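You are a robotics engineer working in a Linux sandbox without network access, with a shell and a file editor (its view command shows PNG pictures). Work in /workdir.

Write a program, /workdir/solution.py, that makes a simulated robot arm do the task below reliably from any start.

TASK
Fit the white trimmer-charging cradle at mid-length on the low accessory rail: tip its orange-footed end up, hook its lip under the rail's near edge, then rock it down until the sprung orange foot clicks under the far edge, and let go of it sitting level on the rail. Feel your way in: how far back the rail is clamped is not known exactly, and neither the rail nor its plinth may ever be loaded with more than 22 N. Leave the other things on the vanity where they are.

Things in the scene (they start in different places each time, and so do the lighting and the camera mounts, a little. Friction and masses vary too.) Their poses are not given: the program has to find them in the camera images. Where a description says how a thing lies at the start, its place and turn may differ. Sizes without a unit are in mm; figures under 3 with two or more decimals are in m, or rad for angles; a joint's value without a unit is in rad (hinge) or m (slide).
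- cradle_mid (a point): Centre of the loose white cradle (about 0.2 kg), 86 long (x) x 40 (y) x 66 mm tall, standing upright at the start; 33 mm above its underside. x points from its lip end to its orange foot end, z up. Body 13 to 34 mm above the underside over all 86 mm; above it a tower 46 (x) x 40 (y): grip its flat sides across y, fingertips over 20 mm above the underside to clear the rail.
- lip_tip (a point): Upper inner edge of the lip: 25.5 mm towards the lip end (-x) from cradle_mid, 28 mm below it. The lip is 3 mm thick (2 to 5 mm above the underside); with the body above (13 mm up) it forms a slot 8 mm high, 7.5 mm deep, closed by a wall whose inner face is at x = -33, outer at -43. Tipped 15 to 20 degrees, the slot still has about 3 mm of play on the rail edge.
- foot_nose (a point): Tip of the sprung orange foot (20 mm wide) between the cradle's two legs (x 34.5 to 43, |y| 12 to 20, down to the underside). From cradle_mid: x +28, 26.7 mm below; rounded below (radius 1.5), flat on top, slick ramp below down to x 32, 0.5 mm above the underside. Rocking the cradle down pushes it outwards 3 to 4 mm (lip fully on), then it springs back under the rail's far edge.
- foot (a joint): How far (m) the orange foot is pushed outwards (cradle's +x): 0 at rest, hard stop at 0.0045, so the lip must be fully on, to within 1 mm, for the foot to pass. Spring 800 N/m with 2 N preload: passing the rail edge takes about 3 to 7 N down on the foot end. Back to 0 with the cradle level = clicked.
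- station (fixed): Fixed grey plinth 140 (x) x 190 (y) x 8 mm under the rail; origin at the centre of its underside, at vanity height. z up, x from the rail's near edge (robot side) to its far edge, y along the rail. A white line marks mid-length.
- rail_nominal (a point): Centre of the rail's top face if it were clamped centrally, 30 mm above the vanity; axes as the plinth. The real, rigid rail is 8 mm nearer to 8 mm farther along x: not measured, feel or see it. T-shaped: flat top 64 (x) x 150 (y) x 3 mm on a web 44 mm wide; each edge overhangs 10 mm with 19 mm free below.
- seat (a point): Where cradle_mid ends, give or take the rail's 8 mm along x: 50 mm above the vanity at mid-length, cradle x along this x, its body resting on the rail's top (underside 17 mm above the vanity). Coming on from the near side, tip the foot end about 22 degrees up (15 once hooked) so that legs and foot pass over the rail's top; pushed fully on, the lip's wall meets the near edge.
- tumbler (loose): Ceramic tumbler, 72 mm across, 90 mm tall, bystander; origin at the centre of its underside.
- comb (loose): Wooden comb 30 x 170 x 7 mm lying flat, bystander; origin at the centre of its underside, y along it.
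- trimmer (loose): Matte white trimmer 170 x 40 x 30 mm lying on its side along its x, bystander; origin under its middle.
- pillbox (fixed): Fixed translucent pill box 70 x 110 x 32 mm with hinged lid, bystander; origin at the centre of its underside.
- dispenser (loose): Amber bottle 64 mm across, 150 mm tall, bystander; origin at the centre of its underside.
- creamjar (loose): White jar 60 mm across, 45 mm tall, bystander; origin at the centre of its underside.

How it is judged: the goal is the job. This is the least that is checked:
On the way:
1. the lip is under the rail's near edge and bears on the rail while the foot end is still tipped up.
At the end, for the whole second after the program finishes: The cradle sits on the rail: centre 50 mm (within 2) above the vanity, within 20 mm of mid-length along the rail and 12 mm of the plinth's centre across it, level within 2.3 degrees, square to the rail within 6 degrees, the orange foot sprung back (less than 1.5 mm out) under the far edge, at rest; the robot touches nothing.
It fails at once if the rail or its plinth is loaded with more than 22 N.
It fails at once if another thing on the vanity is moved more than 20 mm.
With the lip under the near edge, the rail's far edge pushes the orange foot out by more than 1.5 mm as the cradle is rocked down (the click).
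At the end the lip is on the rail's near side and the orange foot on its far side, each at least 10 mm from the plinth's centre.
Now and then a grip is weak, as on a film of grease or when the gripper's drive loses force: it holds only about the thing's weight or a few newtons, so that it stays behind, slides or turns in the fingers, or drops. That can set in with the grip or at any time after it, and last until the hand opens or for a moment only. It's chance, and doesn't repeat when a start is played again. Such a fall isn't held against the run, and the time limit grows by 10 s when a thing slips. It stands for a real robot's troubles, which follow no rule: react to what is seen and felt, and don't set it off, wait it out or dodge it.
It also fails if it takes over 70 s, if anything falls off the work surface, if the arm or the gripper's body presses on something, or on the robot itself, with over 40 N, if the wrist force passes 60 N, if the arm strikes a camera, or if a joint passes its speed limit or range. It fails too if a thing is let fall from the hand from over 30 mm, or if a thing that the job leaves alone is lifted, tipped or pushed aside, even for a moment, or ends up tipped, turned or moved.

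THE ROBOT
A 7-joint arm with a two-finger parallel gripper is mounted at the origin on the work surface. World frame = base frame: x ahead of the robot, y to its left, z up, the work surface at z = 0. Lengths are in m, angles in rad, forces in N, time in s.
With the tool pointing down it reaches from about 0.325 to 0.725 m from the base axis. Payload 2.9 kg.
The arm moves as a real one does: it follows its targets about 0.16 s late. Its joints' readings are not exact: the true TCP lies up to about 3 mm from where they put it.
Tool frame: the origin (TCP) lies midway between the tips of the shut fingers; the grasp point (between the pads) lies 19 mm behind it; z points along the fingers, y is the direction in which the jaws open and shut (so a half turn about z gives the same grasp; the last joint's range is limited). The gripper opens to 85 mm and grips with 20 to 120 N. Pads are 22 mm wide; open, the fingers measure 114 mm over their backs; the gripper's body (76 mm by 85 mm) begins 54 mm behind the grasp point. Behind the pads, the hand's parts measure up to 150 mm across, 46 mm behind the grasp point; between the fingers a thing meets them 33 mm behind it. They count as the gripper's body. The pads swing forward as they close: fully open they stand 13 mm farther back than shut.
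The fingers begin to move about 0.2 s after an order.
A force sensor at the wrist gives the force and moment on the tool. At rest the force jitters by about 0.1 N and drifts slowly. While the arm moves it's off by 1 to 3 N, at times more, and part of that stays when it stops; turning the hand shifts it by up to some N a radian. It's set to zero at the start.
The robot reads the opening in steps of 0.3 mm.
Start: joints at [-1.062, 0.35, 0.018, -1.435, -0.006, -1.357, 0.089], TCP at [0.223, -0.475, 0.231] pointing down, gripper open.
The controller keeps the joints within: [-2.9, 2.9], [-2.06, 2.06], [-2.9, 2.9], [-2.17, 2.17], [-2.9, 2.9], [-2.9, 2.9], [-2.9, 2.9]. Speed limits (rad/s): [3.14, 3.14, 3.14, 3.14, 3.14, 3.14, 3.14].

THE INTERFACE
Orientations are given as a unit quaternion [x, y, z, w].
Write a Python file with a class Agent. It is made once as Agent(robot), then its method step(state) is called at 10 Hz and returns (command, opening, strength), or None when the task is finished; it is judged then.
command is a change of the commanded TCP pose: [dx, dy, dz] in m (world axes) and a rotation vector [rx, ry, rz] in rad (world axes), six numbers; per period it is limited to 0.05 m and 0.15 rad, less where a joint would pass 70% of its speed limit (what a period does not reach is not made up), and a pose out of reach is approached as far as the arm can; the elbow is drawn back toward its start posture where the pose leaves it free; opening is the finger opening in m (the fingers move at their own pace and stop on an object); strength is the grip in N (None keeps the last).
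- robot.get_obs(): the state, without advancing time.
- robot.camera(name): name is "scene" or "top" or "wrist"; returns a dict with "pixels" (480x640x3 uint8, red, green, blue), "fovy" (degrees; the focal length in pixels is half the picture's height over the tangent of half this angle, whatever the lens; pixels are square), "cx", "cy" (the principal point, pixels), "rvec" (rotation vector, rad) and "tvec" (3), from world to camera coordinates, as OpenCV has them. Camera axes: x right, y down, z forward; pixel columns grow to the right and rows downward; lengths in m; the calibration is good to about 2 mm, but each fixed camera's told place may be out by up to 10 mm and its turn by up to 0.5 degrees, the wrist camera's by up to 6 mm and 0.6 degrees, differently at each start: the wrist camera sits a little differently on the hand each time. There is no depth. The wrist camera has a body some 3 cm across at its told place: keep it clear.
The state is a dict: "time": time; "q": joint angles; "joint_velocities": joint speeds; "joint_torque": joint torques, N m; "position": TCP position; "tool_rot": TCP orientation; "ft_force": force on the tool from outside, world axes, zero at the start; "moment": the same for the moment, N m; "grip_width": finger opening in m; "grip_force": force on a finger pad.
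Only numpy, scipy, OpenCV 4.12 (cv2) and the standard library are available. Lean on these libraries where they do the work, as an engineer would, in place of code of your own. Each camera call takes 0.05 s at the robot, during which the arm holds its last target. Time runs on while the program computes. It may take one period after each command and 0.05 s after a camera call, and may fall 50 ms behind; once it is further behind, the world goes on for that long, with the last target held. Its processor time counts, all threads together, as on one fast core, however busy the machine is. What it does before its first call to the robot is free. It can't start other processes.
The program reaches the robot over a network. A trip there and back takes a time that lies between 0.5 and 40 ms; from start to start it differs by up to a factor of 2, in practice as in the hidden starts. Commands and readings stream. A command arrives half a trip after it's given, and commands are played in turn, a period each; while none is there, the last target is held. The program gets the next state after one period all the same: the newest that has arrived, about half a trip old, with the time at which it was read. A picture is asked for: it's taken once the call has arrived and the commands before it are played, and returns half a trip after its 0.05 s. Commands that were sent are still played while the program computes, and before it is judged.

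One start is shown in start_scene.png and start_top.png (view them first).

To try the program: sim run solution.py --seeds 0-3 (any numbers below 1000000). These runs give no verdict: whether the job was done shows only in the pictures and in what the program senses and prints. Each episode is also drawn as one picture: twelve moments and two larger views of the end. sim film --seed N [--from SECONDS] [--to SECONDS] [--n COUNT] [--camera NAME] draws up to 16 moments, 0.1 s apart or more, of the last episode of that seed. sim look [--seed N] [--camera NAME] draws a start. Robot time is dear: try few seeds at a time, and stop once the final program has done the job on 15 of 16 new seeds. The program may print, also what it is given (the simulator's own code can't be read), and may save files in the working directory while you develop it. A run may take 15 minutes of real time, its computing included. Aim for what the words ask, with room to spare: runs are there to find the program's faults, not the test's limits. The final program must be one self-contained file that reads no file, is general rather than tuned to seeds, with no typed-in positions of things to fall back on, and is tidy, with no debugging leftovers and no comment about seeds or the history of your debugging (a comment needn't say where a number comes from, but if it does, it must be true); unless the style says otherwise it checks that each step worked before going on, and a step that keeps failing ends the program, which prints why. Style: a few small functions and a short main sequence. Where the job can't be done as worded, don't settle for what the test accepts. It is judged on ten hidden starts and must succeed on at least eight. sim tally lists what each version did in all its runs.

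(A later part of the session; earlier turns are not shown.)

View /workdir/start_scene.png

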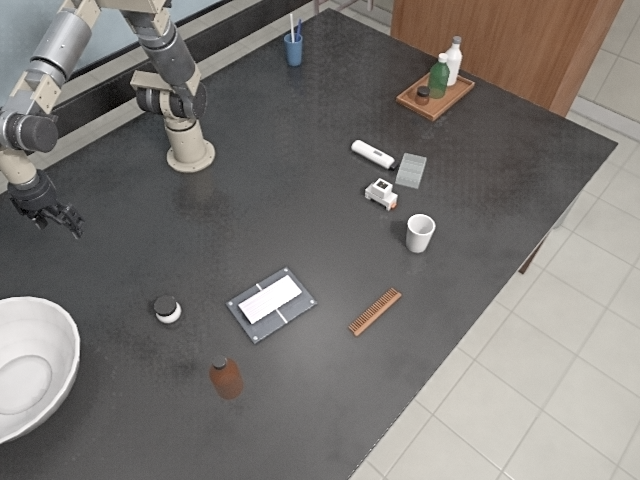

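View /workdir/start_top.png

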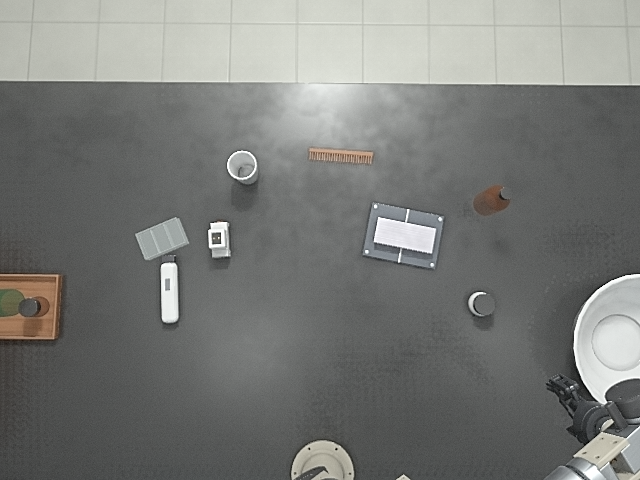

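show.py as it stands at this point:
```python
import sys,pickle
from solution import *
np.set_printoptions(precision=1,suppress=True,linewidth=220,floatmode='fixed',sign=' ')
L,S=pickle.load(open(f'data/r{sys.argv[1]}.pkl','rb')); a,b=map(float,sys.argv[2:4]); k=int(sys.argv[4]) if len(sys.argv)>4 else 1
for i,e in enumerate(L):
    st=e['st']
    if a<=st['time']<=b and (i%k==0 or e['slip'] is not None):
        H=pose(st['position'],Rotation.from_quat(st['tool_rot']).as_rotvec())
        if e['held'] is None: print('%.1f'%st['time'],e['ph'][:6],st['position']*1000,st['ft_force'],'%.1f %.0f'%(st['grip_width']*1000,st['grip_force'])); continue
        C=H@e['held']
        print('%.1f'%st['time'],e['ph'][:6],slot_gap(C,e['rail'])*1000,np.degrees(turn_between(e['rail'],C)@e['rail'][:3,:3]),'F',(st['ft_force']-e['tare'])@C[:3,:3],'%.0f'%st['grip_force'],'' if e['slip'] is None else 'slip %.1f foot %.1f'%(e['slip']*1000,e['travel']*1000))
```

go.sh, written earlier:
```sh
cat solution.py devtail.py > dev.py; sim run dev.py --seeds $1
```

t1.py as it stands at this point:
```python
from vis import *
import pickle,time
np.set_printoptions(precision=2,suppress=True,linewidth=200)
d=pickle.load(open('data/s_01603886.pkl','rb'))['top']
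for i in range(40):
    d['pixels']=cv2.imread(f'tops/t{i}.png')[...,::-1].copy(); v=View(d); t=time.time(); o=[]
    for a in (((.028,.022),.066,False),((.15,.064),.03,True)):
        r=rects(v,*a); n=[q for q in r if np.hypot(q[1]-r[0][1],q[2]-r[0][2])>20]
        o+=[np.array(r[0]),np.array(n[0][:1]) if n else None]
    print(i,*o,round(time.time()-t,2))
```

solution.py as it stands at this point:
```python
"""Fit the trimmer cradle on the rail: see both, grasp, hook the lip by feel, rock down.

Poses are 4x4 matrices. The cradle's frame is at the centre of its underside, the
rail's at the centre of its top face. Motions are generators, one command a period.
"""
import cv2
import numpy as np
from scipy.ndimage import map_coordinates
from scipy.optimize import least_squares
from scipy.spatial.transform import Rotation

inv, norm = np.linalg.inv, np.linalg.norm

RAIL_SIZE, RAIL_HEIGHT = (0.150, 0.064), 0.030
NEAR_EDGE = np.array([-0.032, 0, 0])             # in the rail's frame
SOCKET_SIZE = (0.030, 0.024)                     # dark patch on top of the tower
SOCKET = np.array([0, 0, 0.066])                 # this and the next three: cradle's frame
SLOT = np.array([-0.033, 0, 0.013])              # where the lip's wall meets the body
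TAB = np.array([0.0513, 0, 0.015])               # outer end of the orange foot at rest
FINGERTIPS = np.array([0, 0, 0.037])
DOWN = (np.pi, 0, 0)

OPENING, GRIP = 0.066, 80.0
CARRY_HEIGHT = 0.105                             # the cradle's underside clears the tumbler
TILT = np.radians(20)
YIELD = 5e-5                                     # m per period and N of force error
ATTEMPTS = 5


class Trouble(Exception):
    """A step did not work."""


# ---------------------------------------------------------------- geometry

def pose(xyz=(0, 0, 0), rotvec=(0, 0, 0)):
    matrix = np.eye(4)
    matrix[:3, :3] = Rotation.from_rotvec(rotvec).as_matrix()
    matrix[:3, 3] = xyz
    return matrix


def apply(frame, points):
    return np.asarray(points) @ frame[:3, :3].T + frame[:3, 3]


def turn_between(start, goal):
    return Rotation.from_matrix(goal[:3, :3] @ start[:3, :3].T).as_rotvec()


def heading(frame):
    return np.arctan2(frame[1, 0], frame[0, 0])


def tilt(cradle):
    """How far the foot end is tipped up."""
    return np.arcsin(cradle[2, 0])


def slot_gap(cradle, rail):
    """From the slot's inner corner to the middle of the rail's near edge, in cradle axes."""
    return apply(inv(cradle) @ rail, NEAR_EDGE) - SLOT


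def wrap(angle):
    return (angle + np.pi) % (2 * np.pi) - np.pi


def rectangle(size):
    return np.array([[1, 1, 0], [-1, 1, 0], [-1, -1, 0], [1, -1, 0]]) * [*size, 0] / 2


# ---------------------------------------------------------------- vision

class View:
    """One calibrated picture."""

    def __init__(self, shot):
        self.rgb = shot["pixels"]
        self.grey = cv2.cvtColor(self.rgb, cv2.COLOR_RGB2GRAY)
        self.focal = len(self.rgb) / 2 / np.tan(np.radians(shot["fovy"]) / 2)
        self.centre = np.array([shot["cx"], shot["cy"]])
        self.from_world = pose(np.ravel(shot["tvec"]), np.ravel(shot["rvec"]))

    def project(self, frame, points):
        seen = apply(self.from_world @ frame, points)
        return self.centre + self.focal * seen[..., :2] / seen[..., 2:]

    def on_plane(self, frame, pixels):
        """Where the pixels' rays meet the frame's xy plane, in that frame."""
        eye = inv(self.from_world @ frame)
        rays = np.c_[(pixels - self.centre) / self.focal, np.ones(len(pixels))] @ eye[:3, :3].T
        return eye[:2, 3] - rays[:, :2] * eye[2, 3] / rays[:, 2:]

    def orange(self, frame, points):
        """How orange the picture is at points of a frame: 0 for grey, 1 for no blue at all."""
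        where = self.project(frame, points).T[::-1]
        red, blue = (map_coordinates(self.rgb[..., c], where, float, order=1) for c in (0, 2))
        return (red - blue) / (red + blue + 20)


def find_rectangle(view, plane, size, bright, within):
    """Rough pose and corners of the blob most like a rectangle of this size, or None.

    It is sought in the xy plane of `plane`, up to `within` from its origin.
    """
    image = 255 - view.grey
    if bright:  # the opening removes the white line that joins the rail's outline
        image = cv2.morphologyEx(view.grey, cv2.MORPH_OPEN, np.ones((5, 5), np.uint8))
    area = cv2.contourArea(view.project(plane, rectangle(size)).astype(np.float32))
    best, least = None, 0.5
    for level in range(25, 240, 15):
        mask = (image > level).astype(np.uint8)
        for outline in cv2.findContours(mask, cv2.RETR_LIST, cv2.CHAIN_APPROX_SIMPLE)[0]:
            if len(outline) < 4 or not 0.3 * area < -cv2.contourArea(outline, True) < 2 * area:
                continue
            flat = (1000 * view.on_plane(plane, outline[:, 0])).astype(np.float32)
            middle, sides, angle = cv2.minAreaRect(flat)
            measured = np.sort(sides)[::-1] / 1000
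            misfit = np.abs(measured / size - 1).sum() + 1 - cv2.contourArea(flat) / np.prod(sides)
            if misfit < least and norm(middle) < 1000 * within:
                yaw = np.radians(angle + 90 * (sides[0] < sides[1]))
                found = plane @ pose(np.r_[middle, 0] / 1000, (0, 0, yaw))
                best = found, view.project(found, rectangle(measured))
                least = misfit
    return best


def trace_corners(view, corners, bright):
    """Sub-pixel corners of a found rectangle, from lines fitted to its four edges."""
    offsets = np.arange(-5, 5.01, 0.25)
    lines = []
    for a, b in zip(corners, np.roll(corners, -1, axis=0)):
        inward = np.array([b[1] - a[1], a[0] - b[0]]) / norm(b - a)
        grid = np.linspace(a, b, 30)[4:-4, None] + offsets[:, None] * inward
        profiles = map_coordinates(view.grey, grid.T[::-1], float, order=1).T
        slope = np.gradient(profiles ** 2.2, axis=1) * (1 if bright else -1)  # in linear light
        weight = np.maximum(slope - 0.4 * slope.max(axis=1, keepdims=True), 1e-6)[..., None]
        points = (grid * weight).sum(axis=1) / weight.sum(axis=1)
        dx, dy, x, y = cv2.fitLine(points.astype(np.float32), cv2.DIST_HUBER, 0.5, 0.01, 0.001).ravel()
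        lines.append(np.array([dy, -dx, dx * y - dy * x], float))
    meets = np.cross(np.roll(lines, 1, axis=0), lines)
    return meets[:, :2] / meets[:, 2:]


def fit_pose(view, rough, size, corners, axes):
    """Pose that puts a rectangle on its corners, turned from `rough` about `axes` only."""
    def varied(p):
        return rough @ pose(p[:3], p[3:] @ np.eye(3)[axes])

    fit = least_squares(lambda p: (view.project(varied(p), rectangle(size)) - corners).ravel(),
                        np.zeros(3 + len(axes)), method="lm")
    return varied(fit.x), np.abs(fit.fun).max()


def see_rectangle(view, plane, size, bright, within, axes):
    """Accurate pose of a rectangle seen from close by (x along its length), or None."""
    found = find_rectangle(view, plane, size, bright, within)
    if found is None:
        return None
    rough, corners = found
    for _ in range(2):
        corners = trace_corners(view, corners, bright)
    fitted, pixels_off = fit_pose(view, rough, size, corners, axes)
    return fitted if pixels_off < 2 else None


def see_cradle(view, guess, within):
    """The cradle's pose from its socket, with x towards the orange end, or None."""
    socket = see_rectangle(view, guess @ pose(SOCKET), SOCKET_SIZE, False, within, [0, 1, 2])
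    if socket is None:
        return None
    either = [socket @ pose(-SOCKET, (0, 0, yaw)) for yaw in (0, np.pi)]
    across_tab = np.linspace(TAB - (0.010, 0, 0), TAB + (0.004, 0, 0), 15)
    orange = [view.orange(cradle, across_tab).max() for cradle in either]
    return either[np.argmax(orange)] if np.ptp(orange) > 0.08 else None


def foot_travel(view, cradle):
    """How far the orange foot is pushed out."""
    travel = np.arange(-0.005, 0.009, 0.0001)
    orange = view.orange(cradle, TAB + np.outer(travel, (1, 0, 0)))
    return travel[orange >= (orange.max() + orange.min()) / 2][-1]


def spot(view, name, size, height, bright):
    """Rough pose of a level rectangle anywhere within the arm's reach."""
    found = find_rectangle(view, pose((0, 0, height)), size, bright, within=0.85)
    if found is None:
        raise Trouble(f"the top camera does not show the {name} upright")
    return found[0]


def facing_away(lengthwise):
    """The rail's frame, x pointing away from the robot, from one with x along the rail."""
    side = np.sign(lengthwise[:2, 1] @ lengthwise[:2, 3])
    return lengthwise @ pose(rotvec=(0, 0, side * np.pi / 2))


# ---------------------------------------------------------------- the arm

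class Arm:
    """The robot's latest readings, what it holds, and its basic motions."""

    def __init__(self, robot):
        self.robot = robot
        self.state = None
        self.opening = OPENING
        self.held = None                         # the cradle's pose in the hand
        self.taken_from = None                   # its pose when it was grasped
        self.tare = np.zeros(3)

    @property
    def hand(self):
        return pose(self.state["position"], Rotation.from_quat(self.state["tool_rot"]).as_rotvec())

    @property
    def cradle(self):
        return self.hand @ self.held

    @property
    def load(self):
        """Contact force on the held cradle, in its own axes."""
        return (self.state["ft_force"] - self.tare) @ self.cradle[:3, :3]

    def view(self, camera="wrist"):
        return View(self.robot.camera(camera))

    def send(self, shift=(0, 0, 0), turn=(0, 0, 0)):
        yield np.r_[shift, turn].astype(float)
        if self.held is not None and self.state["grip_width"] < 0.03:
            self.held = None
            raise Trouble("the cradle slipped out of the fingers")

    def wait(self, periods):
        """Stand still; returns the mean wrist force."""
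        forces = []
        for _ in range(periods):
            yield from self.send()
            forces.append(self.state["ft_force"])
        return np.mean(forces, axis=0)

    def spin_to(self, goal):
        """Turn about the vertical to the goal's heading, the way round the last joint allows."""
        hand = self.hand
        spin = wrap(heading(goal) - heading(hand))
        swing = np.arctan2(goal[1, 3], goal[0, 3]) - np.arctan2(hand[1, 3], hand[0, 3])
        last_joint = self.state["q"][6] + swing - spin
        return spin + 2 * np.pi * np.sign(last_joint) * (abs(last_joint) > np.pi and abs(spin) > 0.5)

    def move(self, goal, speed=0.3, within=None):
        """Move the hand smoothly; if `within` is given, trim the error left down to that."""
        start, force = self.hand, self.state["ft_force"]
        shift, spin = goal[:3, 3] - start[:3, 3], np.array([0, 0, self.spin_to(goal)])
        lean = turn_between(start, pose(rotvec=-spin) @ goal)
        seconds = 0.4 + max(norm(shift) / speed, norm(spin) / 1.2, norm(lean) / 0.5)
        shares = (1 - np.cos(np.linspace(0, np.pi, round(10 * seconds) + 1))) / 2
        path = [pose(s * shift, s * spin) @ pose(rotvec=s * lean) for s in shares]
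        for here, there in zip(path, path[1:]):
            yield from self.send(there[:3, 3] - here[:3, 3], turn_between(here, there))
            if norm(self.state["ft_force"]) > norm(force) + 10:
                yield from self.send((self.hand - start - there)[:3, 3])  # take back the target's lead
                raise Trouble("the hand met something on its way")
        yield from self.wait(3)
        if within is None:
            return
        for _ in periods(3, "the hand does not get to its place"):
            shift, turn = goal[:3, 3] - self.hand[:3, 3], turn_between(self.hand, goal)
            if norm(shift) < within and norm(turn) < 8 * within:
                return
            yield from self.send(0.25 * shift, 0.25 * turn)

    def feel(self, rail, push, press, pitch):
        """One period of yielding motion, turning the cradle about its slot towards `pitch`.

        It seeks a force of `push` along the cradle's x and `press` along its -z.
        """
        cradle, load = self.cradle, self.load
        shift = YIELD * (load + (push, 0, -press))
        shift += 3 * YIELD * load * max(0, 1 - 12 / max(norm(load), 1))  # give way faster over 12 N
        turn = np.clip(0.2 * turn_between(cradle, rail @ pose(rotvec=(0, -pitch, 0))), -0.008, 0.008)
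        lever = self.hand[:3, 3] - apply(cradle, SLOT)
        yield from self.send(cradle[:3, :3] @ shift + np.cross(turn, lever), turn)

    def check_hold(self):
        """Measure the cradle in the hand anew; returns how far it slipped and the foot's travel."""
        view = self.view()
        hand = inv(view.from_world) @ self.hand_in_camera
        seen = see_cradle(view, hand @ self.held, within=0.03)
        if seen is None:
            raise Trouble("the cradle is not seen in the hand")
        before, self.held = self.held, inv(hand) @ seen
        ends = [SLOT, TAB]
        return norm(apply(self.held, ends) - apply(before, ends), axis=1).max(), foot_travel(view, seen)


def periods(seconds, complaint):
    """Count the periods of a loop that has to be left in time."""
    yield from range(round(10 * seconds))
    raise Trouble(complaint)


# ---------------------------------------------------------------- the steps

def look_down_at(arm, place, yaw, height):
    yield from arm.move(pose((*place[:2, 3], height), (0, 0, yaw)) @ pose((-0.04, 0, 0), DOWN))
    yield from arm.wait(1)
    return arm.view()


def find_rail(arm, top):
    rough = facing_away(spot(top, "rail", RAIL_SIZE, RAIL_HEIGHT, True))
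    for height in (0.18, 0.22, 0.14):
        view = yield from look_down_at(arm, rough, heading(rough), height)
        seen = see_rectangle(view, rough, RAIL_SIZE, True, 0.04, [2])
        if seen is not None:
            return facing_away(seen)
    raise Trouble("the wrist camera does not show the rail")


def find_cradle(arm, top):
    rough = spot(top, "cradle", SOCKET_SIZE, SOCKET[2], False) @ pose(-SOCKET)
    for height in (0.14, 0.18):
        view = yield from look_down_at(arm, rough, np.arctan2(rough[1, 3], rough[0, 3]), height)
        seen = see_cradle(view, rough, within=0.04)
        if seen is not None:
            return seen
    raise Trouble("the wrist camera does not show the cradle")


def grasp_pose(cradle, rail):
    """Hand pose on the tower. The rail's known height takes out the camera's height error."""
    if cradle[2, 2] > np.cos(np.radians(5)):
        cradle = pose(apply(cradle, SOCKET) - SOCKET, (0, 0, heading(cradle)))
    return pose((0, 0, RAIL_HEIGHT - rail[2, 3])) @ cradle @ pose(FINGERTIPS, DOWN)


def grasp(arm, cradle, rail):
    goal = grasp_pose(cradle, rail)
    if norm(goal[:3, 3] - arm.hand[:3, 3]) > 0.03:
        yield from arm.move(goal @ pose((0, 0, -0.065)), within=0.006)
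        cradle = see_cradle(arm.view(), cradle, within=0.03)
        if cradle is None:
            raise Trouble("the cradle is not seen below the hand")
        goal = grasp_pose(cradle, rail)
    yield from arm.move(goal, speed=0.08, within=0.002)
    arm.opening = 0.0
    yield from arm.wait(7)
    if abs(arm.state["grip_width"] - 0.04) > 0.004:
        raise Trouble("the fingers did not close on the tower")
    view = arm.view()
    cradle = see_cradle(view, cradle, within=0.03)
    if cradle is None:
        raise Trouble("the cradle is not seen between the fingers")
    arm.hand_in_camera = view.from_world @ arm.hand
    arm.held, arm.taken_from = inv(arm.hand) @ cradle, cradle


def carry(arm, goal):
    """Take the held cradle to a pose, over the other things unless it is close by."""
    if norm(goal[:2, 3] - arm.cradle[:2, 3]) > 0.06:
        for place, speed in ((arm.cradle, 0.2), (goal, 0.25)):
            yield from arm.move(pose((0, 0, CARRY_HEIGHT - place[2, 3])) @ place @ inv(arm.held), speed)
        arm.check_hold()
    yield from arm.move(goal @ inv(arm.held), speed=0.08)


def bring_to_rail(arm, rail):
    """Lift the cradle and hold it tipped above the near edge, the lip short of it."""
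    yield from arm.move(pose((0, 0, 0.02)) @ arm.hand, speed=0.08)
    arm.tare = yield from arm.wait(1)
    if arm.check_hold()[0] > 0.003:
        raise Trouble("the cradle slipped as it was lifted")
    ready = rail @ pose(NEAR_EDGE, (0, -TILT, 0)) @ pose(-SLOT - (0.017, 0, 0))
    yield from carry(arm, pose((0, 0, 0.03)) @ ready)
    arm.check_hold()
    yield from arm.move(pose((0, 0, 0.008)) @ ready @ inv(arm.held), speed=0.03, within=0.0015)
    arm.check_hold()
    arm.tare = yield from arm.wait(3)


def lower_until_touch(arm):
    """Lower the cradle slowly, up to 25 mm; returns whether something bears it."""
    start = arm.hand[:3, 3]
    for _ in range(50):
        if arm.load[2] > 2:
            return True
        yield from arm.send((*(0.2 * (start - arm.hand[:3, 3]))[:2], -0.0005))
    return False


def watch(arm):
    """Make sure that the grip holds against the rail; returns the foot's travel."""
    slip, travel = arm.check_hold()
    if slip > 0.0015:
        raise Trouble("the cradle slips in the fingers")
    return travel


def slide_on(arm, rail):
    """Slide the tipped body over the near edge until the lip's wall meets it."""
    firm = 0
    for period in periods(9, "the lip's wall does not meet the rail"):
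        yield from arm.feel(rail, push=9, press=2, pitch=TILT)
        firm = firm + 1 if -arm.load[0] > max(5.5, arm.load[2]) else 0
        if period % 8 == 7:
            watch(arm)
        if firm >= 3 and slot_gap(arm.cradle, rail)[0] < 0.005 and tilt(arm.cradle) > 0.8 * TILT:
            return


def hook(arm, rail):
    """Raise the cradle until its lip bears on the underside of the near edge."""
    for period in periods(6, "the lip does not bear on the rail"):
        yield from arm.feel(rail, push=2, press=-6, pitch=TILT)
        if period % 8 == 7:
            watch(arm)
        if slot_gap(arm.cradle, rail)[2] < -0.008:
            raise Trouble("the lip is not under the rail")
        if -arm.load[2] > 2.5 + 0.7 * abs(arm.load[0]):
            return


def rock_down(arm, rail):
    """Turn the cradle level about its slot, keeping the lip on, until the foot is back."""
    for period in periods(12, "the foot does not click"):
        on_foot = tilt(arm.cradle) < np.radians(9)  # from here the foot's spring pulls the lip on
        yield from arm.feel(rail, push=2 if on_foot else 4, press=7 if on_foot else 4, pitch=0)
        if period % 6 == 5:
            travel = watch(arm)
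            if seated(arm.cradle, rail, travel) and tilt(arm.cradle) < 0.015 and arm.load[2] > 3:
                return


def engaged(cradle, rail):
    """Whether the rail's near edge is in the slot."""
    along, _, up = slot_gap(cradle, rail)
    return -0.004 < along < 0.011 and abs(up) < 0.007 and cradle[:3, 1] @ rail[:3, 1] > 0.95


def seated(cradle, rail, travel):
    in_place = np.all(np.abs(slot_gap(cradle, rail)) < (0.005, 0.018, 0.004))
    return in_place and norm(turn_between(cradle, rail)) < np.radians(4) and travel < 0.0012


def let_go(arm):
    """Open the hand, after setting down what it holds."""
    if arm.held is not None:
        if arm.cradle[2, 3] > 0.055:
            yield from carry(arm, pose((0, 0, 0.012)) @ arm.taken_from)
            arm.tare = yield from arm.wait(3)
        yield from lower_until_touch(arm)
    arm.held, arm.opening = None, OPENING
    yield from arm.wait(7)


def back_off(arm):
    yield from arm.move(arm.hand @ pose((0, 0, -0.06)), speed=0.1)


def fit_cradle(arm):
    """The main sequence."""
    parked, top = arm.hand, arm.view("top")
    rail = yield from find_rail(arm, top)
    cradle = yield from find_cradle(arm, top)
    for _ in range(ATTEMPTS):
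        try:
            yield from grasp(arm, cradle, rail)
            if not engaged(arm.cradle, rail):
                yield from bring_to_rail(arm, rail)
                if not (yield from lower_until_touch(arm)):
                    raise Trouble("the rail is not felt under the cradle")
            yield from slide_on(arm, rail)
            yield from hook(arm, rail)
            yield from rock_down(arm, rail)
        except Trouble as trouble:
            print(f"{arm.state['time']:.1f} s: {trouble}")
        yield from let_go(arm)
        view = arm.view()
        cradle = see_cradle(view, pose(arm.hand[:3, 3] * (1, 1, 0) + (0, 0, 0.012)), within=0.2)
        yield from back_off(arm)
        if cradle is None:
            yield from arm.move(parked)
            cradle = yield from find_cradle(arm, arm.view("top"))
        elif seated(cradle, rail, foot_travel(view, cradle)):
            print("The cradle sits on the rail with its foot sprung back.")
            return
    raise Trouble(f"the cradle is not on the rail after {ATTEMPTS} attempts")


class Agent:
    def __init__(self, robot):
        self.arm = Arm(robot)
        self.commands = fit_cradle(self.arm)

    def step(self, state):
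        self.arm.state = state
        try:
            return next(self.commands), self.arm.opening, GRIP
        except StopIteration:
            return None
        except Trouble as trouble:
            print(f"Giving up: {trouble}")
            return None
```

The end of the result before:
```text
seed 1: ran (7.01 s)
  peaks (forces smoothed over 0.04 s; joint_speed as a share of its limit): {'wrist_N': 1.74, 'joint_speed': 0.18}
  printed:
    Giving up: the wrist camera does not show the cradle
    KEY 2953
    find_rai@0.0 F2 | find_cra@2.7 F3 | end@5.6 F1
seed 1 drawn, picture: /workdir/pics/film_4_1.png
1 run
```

```bash
cd /workdir; python3 -c "
import pickle
from solution import *
L,S=pickle.load(open('data/r2953.pkl','rb'))
cv2.imwrite('m.png',np.hstack([s[2]['pixels'][...,::-1] for s in S[1:]]))
r=spot(View(S[0][2]),'c',SOCKET_SIZE,.066,False); print(r)
for s in S[2:]:
  v=View(s[2]); f=find_rectangle(v,r,SOCKET_SIZE,False,.04); print(f)
"
```

View /workdir/m.png

```text
[[-0.04590984 -0.99894559  0.          0.6012392 ]
 [ 0.99894559 -0.04590984  0.          0.24639888]
 [ 0.          0.          1.          0.066     ]
 [ 0.          0.          0.          1.        ]]
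(array([[-0.08903555, -0.99602845,  0.        ,  0.60196323],
       [ 0.99602845, -0.08903555,  0.        ,  0.23988775],
       [ 0.        ,  0.        ,  1.        ,  0.066     ],
       [ 0.        ,  0.        ,  0.        ,  1.        ]]), array([[322.33676216, 200.60102699],
       [369.80869045, 214.84260589],
       [383.18616475, 176.60995661],
       [334.39775188, 161.46445657]]))
(array([[-0.08953545, -0.99598364,  0.        ,  0.60159783],
       [ 0.99598364, -0.08953545,  0.        ,  0.2403408 ],
       [ 0.        ,  0.        ,  1.        ,  0.066     ],
       [ 0.        ,  0.        ,  0.        ,  1.        ]]), array([[332.06134232, 188.76214183],
       [372.31488323, 201.41325548],
       [384.04320451, 168.73430852],
       [342.83220267, 155.42414204]]))
```

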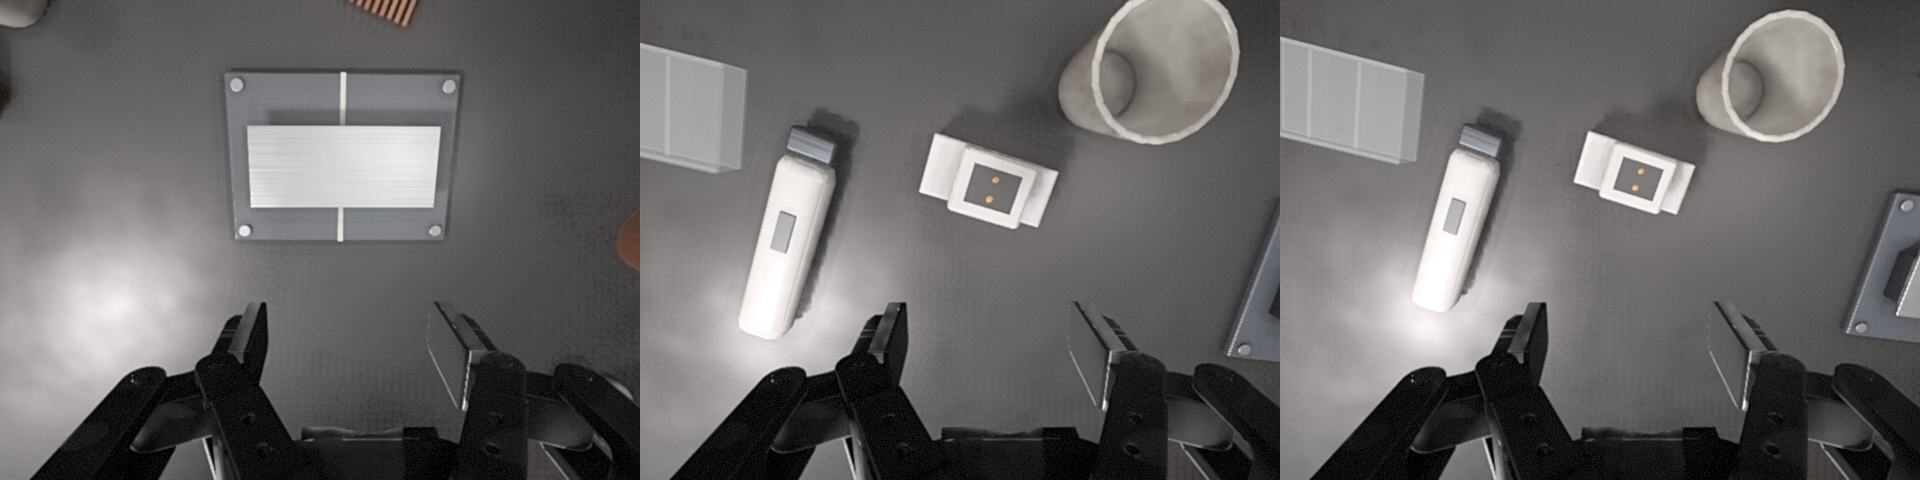

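```bash
cd /workdir; python3 - <<'E'
s=open('solution.py').read()
a=s.index("def look_down_at"); b=s.index("def grasp_pose")
s=s[:a]+'''def look_from(arm, hand):
    yield from arm.move(hand)
    yield from arm.wait(1)
    return arm.view()


def find_rail(arm, top):
    rough = facing_away(spot(top, "rail", RAIL_SIZE, RAIL_HEIGHT, True))
    for above in ((-0.04, 0, 0.15), (-0.09, 0, 0.18), (0, 0.03, 0.15)):
        view = yield from look_from(arm, rough @ pose(above, DOWN))
        seen = see_rectangle(view, rough, RAIL_SIZE, True, 0.04, [2])
        if seen is not None:
            return facing_away(seen)
    raise Trouble("the wrist camera does not show the rail")


def find_cradle(arm, top):
    """Look with the wrist camera over the likelier foot end, then over the other."""
    ends = either_way(spot(top, "cradle", SOCKET_SIZE, SOCKET[2], False))
    near, far = sorted(ends, key=lambda cradle: norm(apply(top.from_world @ cradle, TAB)))
    foot_is_near = tab_orange(top, near) > tab_orange(top, far) + 0.03  # a far foot may be hidden
    for rough in (near, far) if foot_is_near else (far, near):
        view = yield from look_from(arm, rough @ pose((0, 0, 0.12), DOWN))
        seen = see_cradle(view, rough, within=0.04)
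        if seen is not None:
            return seen
    raise Trouble("the wrist camera does not show the cradle")


'''+s[b:]
s=s.replace('''    either = [socket @ pose(-SOCKET, (0, 0, yaw)) for yaw in (0, np.pi)]
    across_tab = np.linspace(TAB - (0.010, 0, 0), TAB + (0.004, 0, 0), 15)
    orange = [view.orange(cradle, across_tab).max() for cradle in either]
    return either[np.argmax(orange)] if''','''    orange = [tab_orange(view, cradle) for cradle in either_way(socket)]
    return either_way(socket)[np.argmax(orange)] if''')
s=s.replace('def see_cradle(','''def either_way(socket):
    """The two cradle poses that a socket allows."""
    return [socket @ pose(-SOCKET, (0, 0, yaw)) for yaw in (0, np.pi)]


def tab_orange(view, cradle):
    return view.orange(cradle, np.linspace(TAB - (0.010, 0, 0), TAB + (0.004, 0, 0), 15)).max()


def see_cradle(''')
open('solution.py','w').write(s)
E
cat > t3.py <<'E'
from solution import *
import pickle,time
d=pickle.load(open('data/s_01603886.pkl','rb'))['top']
for i in range(40):
    d['pixels']=cv2.imread(f'tops/t{i}.png')[...,::-1].copy(); top=View(d)
    ends = either_way(spot(top, "cradle", SOCKET_SIZE, SOCKET[2], False)); r=facing_away(spot(top, "rail", RAIL_SIZE, RAIL_HEIGHT, True))
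    near, far = sorted(ends, key=lambda cradle: norm(apply(top.from_world @ cradle, TAB)))
    a,b=tab_orange(top, near), tab_orange(top, far); c=near if a>b+.03 else far
    print(i,'%.2f %.2f q7 %.2f'%(a,b,wrap(np.arctan2(c[1,3],c[0,3])-heading(c)+.07)),c[:2,3].round(2),r[:2,3].round(2),round(np.degrees(heading(r))))
E
python3 t3.py; sh go.sh 1; python3 show.py 2953 6 70 2
```

```text
0 0.29 -0.00 q7 1.53 [0.54 0.21] [ 0.66 -0.24] -17
1 0.27 0.00 q7 2.00 [0.61 0.26] [ 0.63 -0.08] 15
2 0.00 0.05 q7 -0.18 [0.55 0.23] [ 0.46 -0.31] -14
3 0.00 0.04 q7 -0.81 [0.48 0.26] [ 0.59 -0.09] 2
4 0.00 0.12 q7 -1.62 [0.43 0.26] [ 0.5 -0.2] -13
5 -0.00 0.11 q7 -1.04 [0.57 0.17] [ 0.58 -0.1 ] -7
6 0.01 0.17 q7 -2.08 [0.52 0.16] [ 0.45 -0.13] -5
7 0.23 -0.00 q7 -2.65 [0.42 0.29] [ 0.62 -0.16] 10
8 0.02 0.06 q7 -0.60 [0.42 0.28] [ 0.66 -0.19] 9
9 -0.00 0.02 q7 -0.87 [0.54 0.24] [ 0.47 -0.07] 9
10 0.20 0.00 q7 2.66 [0.55 0.14] [ 0.56 -0.17] -10
11 0.22 0.01 q7 0.79 [0.48 0.06] [ 0.51 -0.28] -16
12 0.25 -0.00 q7 1.15 [0.54 0.17] [ 0.47 -0.04] -11
13 -0.00 0.08 q7 -1.53 [0.62 0.18] [ 0.65 -0.05] -7
14 0.24 0.00 q7 2.42 [0.58 0.12] [ 0.52 -0.14] 13
15 -0.00 0.08 q7 -2.05 [0.47 0.18] [ 0.45 -0.05] -13
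16 0.19 -0.00 q7 -2.58 [0.5  0.17] [ 0.6  -0.15] -5
17 -0.00 0.08 q7 -0.09 [0.52 0.22] [ 0.53 -0.26] -6
18 0.18 -0.00 q7 -2.90 [0.6  0.11] [ 0.62 -0.19] -13
19 -0.00 0.15 q7 -1.46 [0.52 0.13] [ 0.59 -0.1 ] -15
20 0.27 0.01 q7 1.97 [0.43 0.16] [ 0.49 -0.12] 0
21 0.17 0.02 q7 1.88 [0.54 0.07] [ 0.71 -0.07] -16
22 0.19 0.00 q7 -1.88 [0.63 0.1 ] [ 0.62 -0.13] 6
23 0.23 -0.00 q7 2.45 [0.55 0.18] [ 0.68 -0.16] -13
24 -0.00 0.16 q7 -1.96 [0.54 0.14] [ 0.57 -0.12] 0
25 -0.01 0.05 q7 -1.35 [0.59 0.19] [ 0.56 -0.21] -12
26 0.15 0.01 q7 3.06 [0.48 0.09] [ 0.44 -0.26] 7
27 0.21 0.00 q7 -2.79 [0.64 0.21] [ 0.54 -0.14] -7
28 0.18 -0.00 q7 -2.48 [0.55 0.13] [ 0.6  -0.09] -15
29 0.34 -0.00 q7 2.18 [0.52 0.09] [ 0.5 -0.1] -6
30 0.00 0.10 q7 -2.13 [0.49 0.23] [ 0.66 -0.1 ] 4
31 -0.00 0.21 q7 0.50 [0.49 0.06] [ 0.56 -0.33] 0
32 0.19 0.00 q7 2.67 [0.48 0.12] [ 0.49 -0.14] -6
33 -0.00 0.04 q7 -0.96 [0.54 0.25] [ 0.49 -0.03] -9
34 0.01 0.15 q7 -2.44 [0.42 0.21] [ 0.48 -0.17] 6
35 -0.00 0.09 q7 -0.63 [0.55 0.1 ] [ 0.55 -0.25] 17
36 0.19 -0.01 q7 1.75 [0.63 0.21] [ 0.49 -0.02] -4
37 0.24 0.01 q7 1.94 [0.5  0.16] [ 0.55 -0.01] 9
38 0.21 -0.00 q7 1.48 [0.59 0.24] [ 0.56 -0.06] 4
39 0.21 -0.01 q7 1.33 [0.55 0.3 ] [ 0.46 -0.2 ] 8
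seed 1: ran (35.7 s)
  peaks (forces smoothed over 0.04 s; joint_speed as a share of its limit): {'wrist_N': 29.66, 'joint_speed': 0.62}
  printed:
    The cradle sits on the rail with its foot sprung back.
    KEY 2953
    find_rai@0.0 F2 | find_cra@2.7 F2 | grasp@5.0 F5 | bring_to@8.9 F5 | lower_un@16.7 F2 | slide_on@18.8 F12 | hook@24.9 F7 | rock_dow@26.9 F26 | let_go@32.2 F8 | back_off@33.0 F3 | end@34.4 F2
    foot [0.4 0.7 0.4 0.3 0.6 0.6 0.5 2.1 3.6 0.7 0.8 0.4] gap [ 0.6 -1.5 -0.8] rot [0.5 0.5 0. ] maxslip 0.8 mingrip 83 q7 1.99 q3 0.37
seed 1 drawn, picture: /workdir/pics/film_5_1.png
1 run
6.0 grasp [ 613.2  237.7  101.0] [-0.1  0.2  0.0] 65.9 0
6.3 grasp [ 612.1  242.9  100.7] [-0.2  0.2 -0.3] 65.9 0
6.5 grasp [ 613.0  244.9   96.5] [ 0.3 -0.2  0.1] 65.9 0
6.7 grasp [ 611.2  245.2   82.8] [-0.7 -0.8  0.5] 65.9 0
6.9 grasp [ 610.2  245.8   66.4] [ 0.1  0.0 -0.3] 65.9 0
7.1 grasp [ 609.5  246.5   50.9] [-0.3  0.2  0.1] 65.9 0
7.3 grasp [ 608.9  247.6   40.2] [-0.2 -0.3 -0.4] 65.9 0
7.5 grasp [ 608.6  248.3   36.5] [-0.2  0.1  0.2] 65.9 0
7.7 grasp [ 608.4  248.9   36.0] [-0.0 -0.0  0.1] 65.9 0
7.9 grasp [ 608.3  248.7   35.8] [-0.0  0.1  0.2] 65.9 0
8.1 grasp [ 609.2  246.2   35.7] [-0.3  0.3  0.4] 65.9 0
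8.3 grasp [ 611.2  241.0   35.7] [-0.3  0.3  0.4] 65.9 0
8.5 grasp [ 612.3  237.9   35.5] [ 0.1  0.1 -0.0] 56.7 0
8.7 grasp [ 613.3  237.4   35.7] [-0.3 -0.0  0.1] 38.6 84
8.9 bring_ [371.0 -48.6  21.2] [  1.1   0.1 -99.8] F [ 1.3  0.4  4.2] 85 
9.2 bring_ [373.5 -47.5  21.4] [  1.0   0.2 -99.8] F [ 1.5  0.8  5.0] 85 
9.4 bring_ [374.9 -45.5  20.5] [  0.8   0.5 -99.7] F [ 0.1 -0.7 -2.8] 84 
9.6 bring_ [375.8 -44.1  11.3] [  0.6   0.6 -99.6] F [-0.6 -0.3 -1.7] 84 
9.8 bring_ [376.3 -46.7   3.5] [  0.9   0.3 -99.6] F [ 0.1 -0.2 -1.7] 84 
10.0 bring_ [375.3 -47.0   1.8] [  1.0   0.2 -99.7] F [-0.1 -0.2 -2.5] 84 
10.1 bring_ [374.7 -47.2   0.9] [  0.9   0.1 -99.7] F [ 0.0  0.0  0.0] 84 slip 0.2 foot 1.3
10.3 bring_ [374.4 -47.2   0.6] [  1.0   0.1 -99.8] F [-0.0  0.0 -0.2] 84 
10.5 bring_ [374.3 -47.1  -6.9] [  0.9   0.1 -99.8] F [-0.1  0.2 -0.3] 84 
10.7 bring_ [374.8 -47.9 -31.5] [  1.0   0.0 -99.8] F [ 0.2 -0.4 -0.1] 84 
10.9 bring_ [375.3 -48.7 -62.1] [  1.1  -0.0 -99.8] F [-0.7 -0.3  0.8] 84 
11.1 bring_ [375.5 -48.7 -81.2] [  1.1  -0.0 -99.8] F [-0.3 -0.5  0.7] 84 
11.3 bring_ [375.3 -48.0 -85.0] [  1.0   0.1 -99.8] F [-0.0 -0.0  0.0] 84 
11.5 bring_ [374.2 -51.2 -86.4] [  1.0  -0.0 -99.3] F [ 0.0 -0.0 -0.3] 84 
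11.7 bring_ [361.4 -73.3 -91.9] [  0.5  -0.6 -95.3] F [-0.6 -0.8 -0.1] 84 
11.9 bring_ [ 316.9 -110.3 -100.1] [ -0.7  -2.0 -87.2] F [-0.9 -0.3  0.7] 84 
12.1 bring_ [ 246.0 -147.7 -107.0] [ -2.1  -4.3 -74.9] F [-0.5  0.9 -0.1] 84 
12.3 bring_ [ 158.6 -162.6 -107.9] [ -3.2  -7.2 -59.9] F [-1.0  1.6  0.3] 84 
12.5 bring_ [  76.4 -145.7 -101.1] [ -3.5 -10.5 -43.8] F [-0.4  0.9  0.7] 84 
12.7 bring_ [  17.4 -103.0  -91.9] [ -3.2 -13.8 -28.0] F [ 0.3 -0.1  1.0] 84 
12.9 bring_ [ -8.8 -55.5 -84.8] [ -2.1 -16.5 -15.0] F [-0.1  0.5 -0.2] 84 
13.1 bring_ [-11.1 -10.1 -83.5] [ -1.4 -18.4  -6.5] F [-0.4 -1.2  0.3] 84 
13.3 bring_ [ -7.6   4.6 -83.3] [ -0.7 -19.3  -1.7] F [ 0.4  0.4 -0.3] 84 
13.5 bring_ [ -9.8   4.7 -83.2] [ -1.1 -19.7  -0.3] F [ 0.5  0.5  0.3] 84 slip 0.8 foot 0.7
13.7 bring_ [-11.5   2.4 -80.4] [ -0.9 -19.9   0.0] F [ 0.4  0.4  0.3] 84 
13.9 bring_ [-11.6   2.1 -74.2] [ -0.8 -20.0   0.0] F [-0.0  0.7  0.0] 84 
14.1 bring_ [ -8.9   1.2 -62.2] [ -0.5 -20.2   0.1] F [ 0.3  0.6  0.3] 84 
14.3 bring_ [ -2.5  -0.7 -46.7] [ -0.1 -20.1   0.1] F [-0.1  0.5  0.5] 84 
14.5 bring_ [  2.2  -1.9 -33.5] [  0.1 -20.1   0.2] F [ 0.2  0.8 -0.2] 84 
14.7 bring_ [  4.6  -2.4 -26.3] [  0.3 -20.1   0.2] F [ 0.2  0.3  0.1] 84 
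14.9 bring_ [  5.5  -3.1 -24.6] [  0.6 -20.1   0.2] F [-0.0  0.6  0.1] 84 slip 0.2 foot 0.3
15.2 bring_ [  6.3  -4.5 -23.6] [  0.7 -20.1   0.3] F [-0.1  0.4 -0.0] 84 
15.4 bring_ [  5.8  -6.1 -21.1] [  0.7 -20.1   0.5] F [ 0.3  0.4  0.3] 84 
15.6 bring_ [  6.0  -4.7 -17.6] [  0.4 -20.2   0.5] F [ 0.0  0.8 -0.0] 84 
15.8 bring_ [  8.6  -0.7 -13.4] [  0.1 -20.3   0.1] F [-0.2  0.5 -0.4] 84 
16.0 bring_ [12.3  0.2 -9.3] [  0.0 -20.1   0.0] F [-0.0  0.4  0.2] 84 
16.2 bring_ [13.5  0.3 -7.8] [ -0.0 -20.1  -0.0] F [-0.0  0.3  0.3] 84 
16.3 bring_ [14.0  0.4 -7.5] [ -0.2 -19.9   0.0] F [ 0.2  0.6  0.2] 84 slip 0.2 foot 0.5
16.5 bring_ [14.5  0.2 -7.2] [ -0.2 -19.9   0.1] F [ 0.0  0.4  0.2] 84 
16.7 lower_ [15.0  0.0 -7.0] [ -0.1 -19.9   0.0] F [-0.1  0.1  0.1] 84 
16.9 lower_ [15.7 -0.2 -6.5] [ -0.1 -19.8   0.0] F [ 0.2 -0.0 -0.1] 84 
17.1 lower_ [15.6 -0.1 -5.9] [ -0.1 -19.8   0.1] F [ 0.1  0.1 -0.0] 84 
17.3 lower_ [15.3  0.1 -5.2] [ -0.1 -19.8   0.1] F [-0.1  0.2 -0.1] 84 
17.5 lower_ [15.1  0.4 -4.4] [ -0.1 -19.9   0.1] F [ 0.2  0.1 -0.3] 84 
17.7 lower_ [15.2  0.5 -3.6] [ -0.2 -19.9   0.1] F [ 0.2  0.3 -0.3] 84 
17.9 lower_ [15.2  0.6 -3.0] [ -0.2 -20.0   0.1] F [ 0.3  0.3 -0.2] 84 
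18.1 lower_ [15.1  0.8 -2.4] [ -0.2 -20.1   0.1] F [ 0.3  0.2 -0.2] 84 
18.3 lower_ [15.1  0.8 -1.9] [ -0.3 -20.2   0.1] F [ 0.6  0.0  0.0] 84 
18.5 lower_ [17.6 -0.1 -0.6] [ -0.2 -20.0   0.1] F [-0.1  0.1  0.2] 84 
18.7 lower_ [18.6 -0.4  0.3] [ -0.2 -20.0   0.0] F [ 0.4  0.2  1.5] 84 
18.9 slide_ [18.6 -0.2  0.6] [ -0.1 -20.0  -0.5] F [  1.0   0.9  10.3] 85 
19.1 slide_ [18.5 -0.2  0.6] [ -0.1 -20.0  -0.5] F [  1.6   0.9  12.1] 85 
19.3 slide_ [18.5 -0.2  0.5] [ -0.1 -20.0  -0.4] F [  1.3   0.5  10.1] 85 
19.5 slide_ [18.8 -0.3  0.4] [ -0.0 -19.9  -0.0] F [ 0.9 -0.2  2.7] 84 
19.6 slide_ [18.8 -0.3  0.3] [  0.1 -19.8   0.1] F [-0.1 -0.2  0.8] 84 slip 0.1 foot 0.6
19.8 slide_ [16.9 -0.2 -0.2] [  0.1 -19.9   0.3] F [ 0.1 -0.5 -0.3] 84 
20.0 slide_ [14.9 -0.7 -0.6] [  0.1 -20.0   0.5] F [-0.1 -0.1 -0.2] 84 
20.2 slide_ [13.8 -0.8 -0.4] [  0.0 -20.0   0.4] F [ 0.0  0.1 -0.1] 84 
20.4 slide_ [12.7 -0.7 -0.3] [ -0.0 -20.1   0.2] F [-0.0 -0.1 -0.3] 84 
20.5 slide_ [12.0 -0.8 -0.3] [  0.1 -20.2   0.1] F [-0.0  0.0 -0.5] 84 slip 0.3 foot 0.4
20.7 slide_ [11.4 -0.8 -0.2] [  0.1 -20.1   0.0] F [ 0.0 -0.3 -0.2] 84 
20.9 slide_ [10.7 -1.0  0.1] [  0.1 -20.1  -0.0] F [-0.1 -0.3 -0.2] 84 
21.1 slide_ [ 9.7 -1.1  0.2] [  0.1 -20.1  -0.1] F [-0.2 -0.2  1.3] 84 
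21.3 slide_ [ 8.9 -0.6  0.2] [  0.1 -20.1  -0.2] F [-0.1  0.3  1.9] 84 
21.4 slide_ [ 8.8 -0.1  0.3] [ -0.3 -19.9  -0.0] F [-0.3  0.3  2.3] 84 slip 0.3 foot 0.5
21.5 slide_ [ 8.3  0.3  0.3] [ -0.3 -19.8   0.0] F [-0.4  0.4  2.9] 84 
21.7 slide_ [ 7.8  0.6  0.2] [ -0.3 -19.8   0.0] F [-0.2 -0.0  2.4] 84 
21.9 slide_ [ 7.2  0.8  0.2] [ -0.3 -19.8   0.2] F [-0.1  0.2  1.0] 84 
22.1 slide_ [ 5.6  0.1  0.3] [ -0.3 -19.9   0.9] F [-0.1  0.0  2.0] 84 
22.2 slide_ [ 5.1 -0.3  0.2] [ -0.0 -20.0   0.6] F [-0.3 -0.2  2.6] 84 slip 0.1 foot 0.4
22.4 slide_ [ 4.5 -0.4  0.2] [  0.2 -20.1   0.1] F [-0.6  0.0  3.5] 84 
22.6 slide_ [ 3.8 -0.4  0.3] [  0.2 -20.1  -0.2] F [-0.6  0.3  4.1] 84 
22.8 slide_ [ 2.7 -0.6  0.3] [  0.3 -20.1  -0.3] F [-0.4 -0.5  4.0] 84 
23.0 slide_ [ 1.8 -1.3  0.2] [  0.2 -20.1  -0.3] F [-0.2  0.1  2.9] 84 
23.1 slide_ [ 1.7 -1.3  0.3] [  0.1 -20.0  -0.2] F [-0.6  0.1  2.5] 84 slip 0.1 foot 0.4
23.3 slide_ [ 1.6 -1.3  0.2] [  0.0 -19.9  -0.2] F [-1.2  0.2  1.9] 84 
23.5 slide_ [ 1.5 -1.3  0.2] [  0.0 -19.8  -0.3] F [-2.6  0.3  1.3] 84 
23.7 slide_ [ 1.4 -1.2  0.3] [ -0.0 -19.8  -0.2] F [-4.1  1.3  1.1] 84 
23.9 slide_ [ 1.4 -1.0  0.2] [ -0.0 -19.8   0.0] F [-4.9  1.3  0.7] 84 
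24.0 slide_ [ 1.6 -1.0  0.2] [ -0.0 -19.7   0.1] F [-4.9  1.4  0.7] 84 slip 0.2 foot 0.4
24.2 slide_ [ 1.6 -1.0  0.2] [ -0.0 -19.7   0.1] F [-5.0  1.4  0.9] 84 
24.4 slide_ [ 1.6 -1.0  0.2] [ -0.0 -19.7   0.2] F [-5.0  1.3  0.8] 84 
24.6 slide_ [ 1.6 -1.0  0.2] [ -0.0 -19.7   0.2] F [-5.2  1.4  0.8] 84 
24.8 slide_ [ 1.5 -0.4  0.2] [ -0.1 -19.7   0.1] F [-6.0  1.6  0.4] 84 
24.9 hook [ 1.5  0.5  0.1] [ -0.1 -19.8   0.1] F [-6.3  1.2 -0.1] 84 slip 0.1 foot 0.4
25.1 hook [ 1.5  1.7 -0.1] [ -0.2 -19.8  -0.1] F [-6.2  1.2 -0.4] 84 
25.2 hook [ 1.5  1.9  0.0] [ -0.2 -19.9  -0.1] F [-6.2  1.4 -0.2] 84 
25.4 hook [ 1.5  2.3 -0.0] [ -0.1 -20.0  -0.1] F [-6.0  1.2 -0.0] 84 
25.6 hook [ 1.6  2.5  0.0] [ -0.1 -20.0  -0.0] F [-5.2  1.0  0.2] 84 
25.8 hook [ 1.5  2.6  0.1] [ -0.1 -20.2  -0.1] F [-4.6  0.9  0.6] 84 slip 0.3 foot 0.7
25.9 hook [ 1.5  2.1 -0.3] [ -0.2 -20.3   0.1] F [-4.7 -0.5 -0.9] 84 
26.1 hook [ 1.4  1.2 -1.3] [ -0.1 -20.4   0.2] F [-6.6 -0.2 -1.6] 84 
26.3 hook [ 1.5  1.1 -1.3] [ -0.1 -20.4   0.2] F [-6.6 -0.2 -1.7] 84 
26.5 hook [ 1.6  0.7 -1.8] [ -0.0 -20.3   0.1] F [-4.1 -0.8 -1.0] 84 
26.6 hook [ 1.5 -0.3 -2.3] [  0.3 -20.4  -0.0] F [-3.1 -1.0 -2.3] 84 slip 0.2 foot 0.4
26.8 hook [ 1.6 -2.8 -2.4] [  0.6 -20.4   0.1] F [-3.2 -1.2 -3.7] 83 
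27.0 rock_d [ 1.7 -3.1 -2.6] [  0.6 -20.2  -0.0] F [ -4.3  -2.3 -11.6] 83 
27.2 rock_d [ 2.0 -3.7 -3.2] [  0.1 -19.4   0.0] F [ -7.4  -4.0 -24.6] 84 
27.4 rock_d [ 1.0 -2.0 -1.8] [ -0.5 -18.4  -0.6] F [-10.4   2.0   0.9] 87 
27.5 rock_d [ 1.1 -0.9 -0.8] [ -0.6 -17.7  -0.5] F [-10.5   0.7   1.7] 87 slip 0.4 foot 0.3
27.7 rock_d [ 1.1 -0.6 -0.1] [ -1.1 -16.9  -0.4] F [-10.2   1.1   4.6] 88 
27.9 rock_d [ 1.1 -0.6 -0.2] [ -1.6 -16.1  -0.2] F [-10.0   1.4   5.1] 88 
28.1 rock_d [ 1.1 -0.6 -0.4] [ -2.2 -15.0  -0.0] F [-9.0  0.9  4.9] 88 
28.2 rock_d [ 1.4 -0.4 -0.4] [ -2.9 -14.3  -0.0] F [-8.9  0.7  4.7] 88 slip 0.5 foot 0.6
28.4 rock_d [ 1.4 -0.3 -0.6] [ -3.2 -13.6   0.0] F [-8.3  0.2  4.3] 88 
28.6 rock_d [ 1.4 -0.4 -0.7] [ -3.4 -12.8   0.1] F [-8.2  0.0  4.0] 88 
28.8 rock_d [ 1.4 -0.4 -0.8] [ -3.3 -12.0   0.1] F [-7.3  1.1  3.6] 88 
28.9 rock_d [ 1.3 -0.2 -0.8] [ -3.4 -11.7   0.1] F [-7.0  0.9  3.3] 88 slip 0.2 foot 0.6
29.0 rock_d [ 1.3 -0.2 -0.9] [ -3.3 -11.1   0.1] F [-6.7  0.6  3.0] 87 
29.2 rock_d [ 1.3 -0.3 -0.9] [ -3.1 -10.4   0.2] F [-6.6  0.6  2.3] 87 
29.4 rock_d [ 1.2 -0.3 -0.9] [-2.8 -9.6  0.1] F [-6.4  0.2  2.9] 87 
29.5 rock_d [ 1.3 -0.3 -0.9] [-2.6 -9.1  0.0] F [-6.2  0.2  3.0] 87 slip 0.1 foot 0.5
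29.7 rock_d [ 1.2 -0.4 -0.9] [-2.4 -8.5 -0.0] F [-6.0  0.2  3.3] 87 
29.9 rock_d [ 1.2 -0.4 -1.0] [-2.1 -7.8 -0.1] F [-6.3  0.4  4.2] 87 
30.1 rock_d [ 1.2 -0.4 -1.0] [-1.9 -7.0 -0.1] F [-6.4  0.7  5.5] 88 
30.2 rock_d [ 1.1 -0.6 -0.9] [-1.6 -6.7 -0.1] F [-6.2  0.8  5.6] 88 slip 0.2 foot 2.1
30.4 rock_d [ 1.1 -0.6 -1.0] [-1.4 -6.1 -0.0] F [-5.9  1.0  6.3] 88 
30.6 rock_d [ 1.1 -0.6 -0.9] [-1.3 -5.4 -0.0] F [-4.7  0.5  5.2] 88 
30.8 rock_d [ 1.0 -0.7 -0.8] [-1.1 -4.6  0.0] F [-4.8  0.6  5.6] 87 
30.9 rock_d [ 1.2 -0.4 -0.8] [-1.3 -4.0  0.1] F [-4.4  0.3  5.8] 87 slip 0.4 foot 3.6
31.1 rock_d [ 1.2 -0.4 -0.8] [-1.2 -3.3  0.1] F [-4.2  0.2  6.5] 87 
31.2 rock_d [ 1.1 -0.4 -0.6] [-0.9 -2.6  0.2] F [-3.8  0.9 12.2] 88 
31.4 rock_d [ 1.2 -0.5 -0.7] [-0.6 -1.8  0.2] F [-3.7  0.0 10.3] 88 
31.6 rock_d [ 1.0 -0.6 -0.7] [-0.3 -1.5  0.2] F [-2.6 -0.5  9.3] 88 slip 0.3 foot 0.7
31.7 rock_d [ 1.0 -0.7 -0.8] [-0.1 -0.9  0.2] F [-3.0 -0.5  8.1] 88 
31.9 rock_d [ 1.1 -0.7 -0.9] [-0.0 -0.5  0.2] F [-2.6 -0.7  7.2] 88 
32.1 rock_d [ 1.1 -0.7 -0.9] [ 0.0 -0.2  0.2] F [-2.5 -0.7  7.3] 88 
32.2 let_go [635.9 -90.5  53.1] [-2.5 -1.0  5.2] 38.6 88
32.4 let_go [635.9 -90.5  53.1] [-2.4 -0.9  5.2] 38.6 88
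32.6 let_go [636.7 -87.4  51.9] [ 0.2 -1.0  0.2] 48.1 0
32.8 let_go [636.6 -83.1  49.4] [ 0.5  0.7  0.4] 65.9 0
33.0 back_o [632.3 -92.1  46.8] [-0.4  0.7  0.6] 65.9 0
33.3 back_o [630.6 -91.5  45.9] [ 0.4  0.3  0.4] 65.9 0
33.5 back_o [626.6 -89.6  47.3] [ 0.2  0.7 -0.8] 65.9 0
33.7 back_o [628.6 -89.7  65.7] [ 0.6  1.3  0.5] 65.9 0
33.9 back_o [629.7 -91.2  85.6] [ 0.1  0.4  0.7] 65.9 0
34.1 back_o [629.9 -92.0  99.6] [ 0.4  0.3  0.3] 65.9 0
34.3 back_o [629.8 -92.1 104.5] [ 0.0  0.4  0.4] 65.9 0
```

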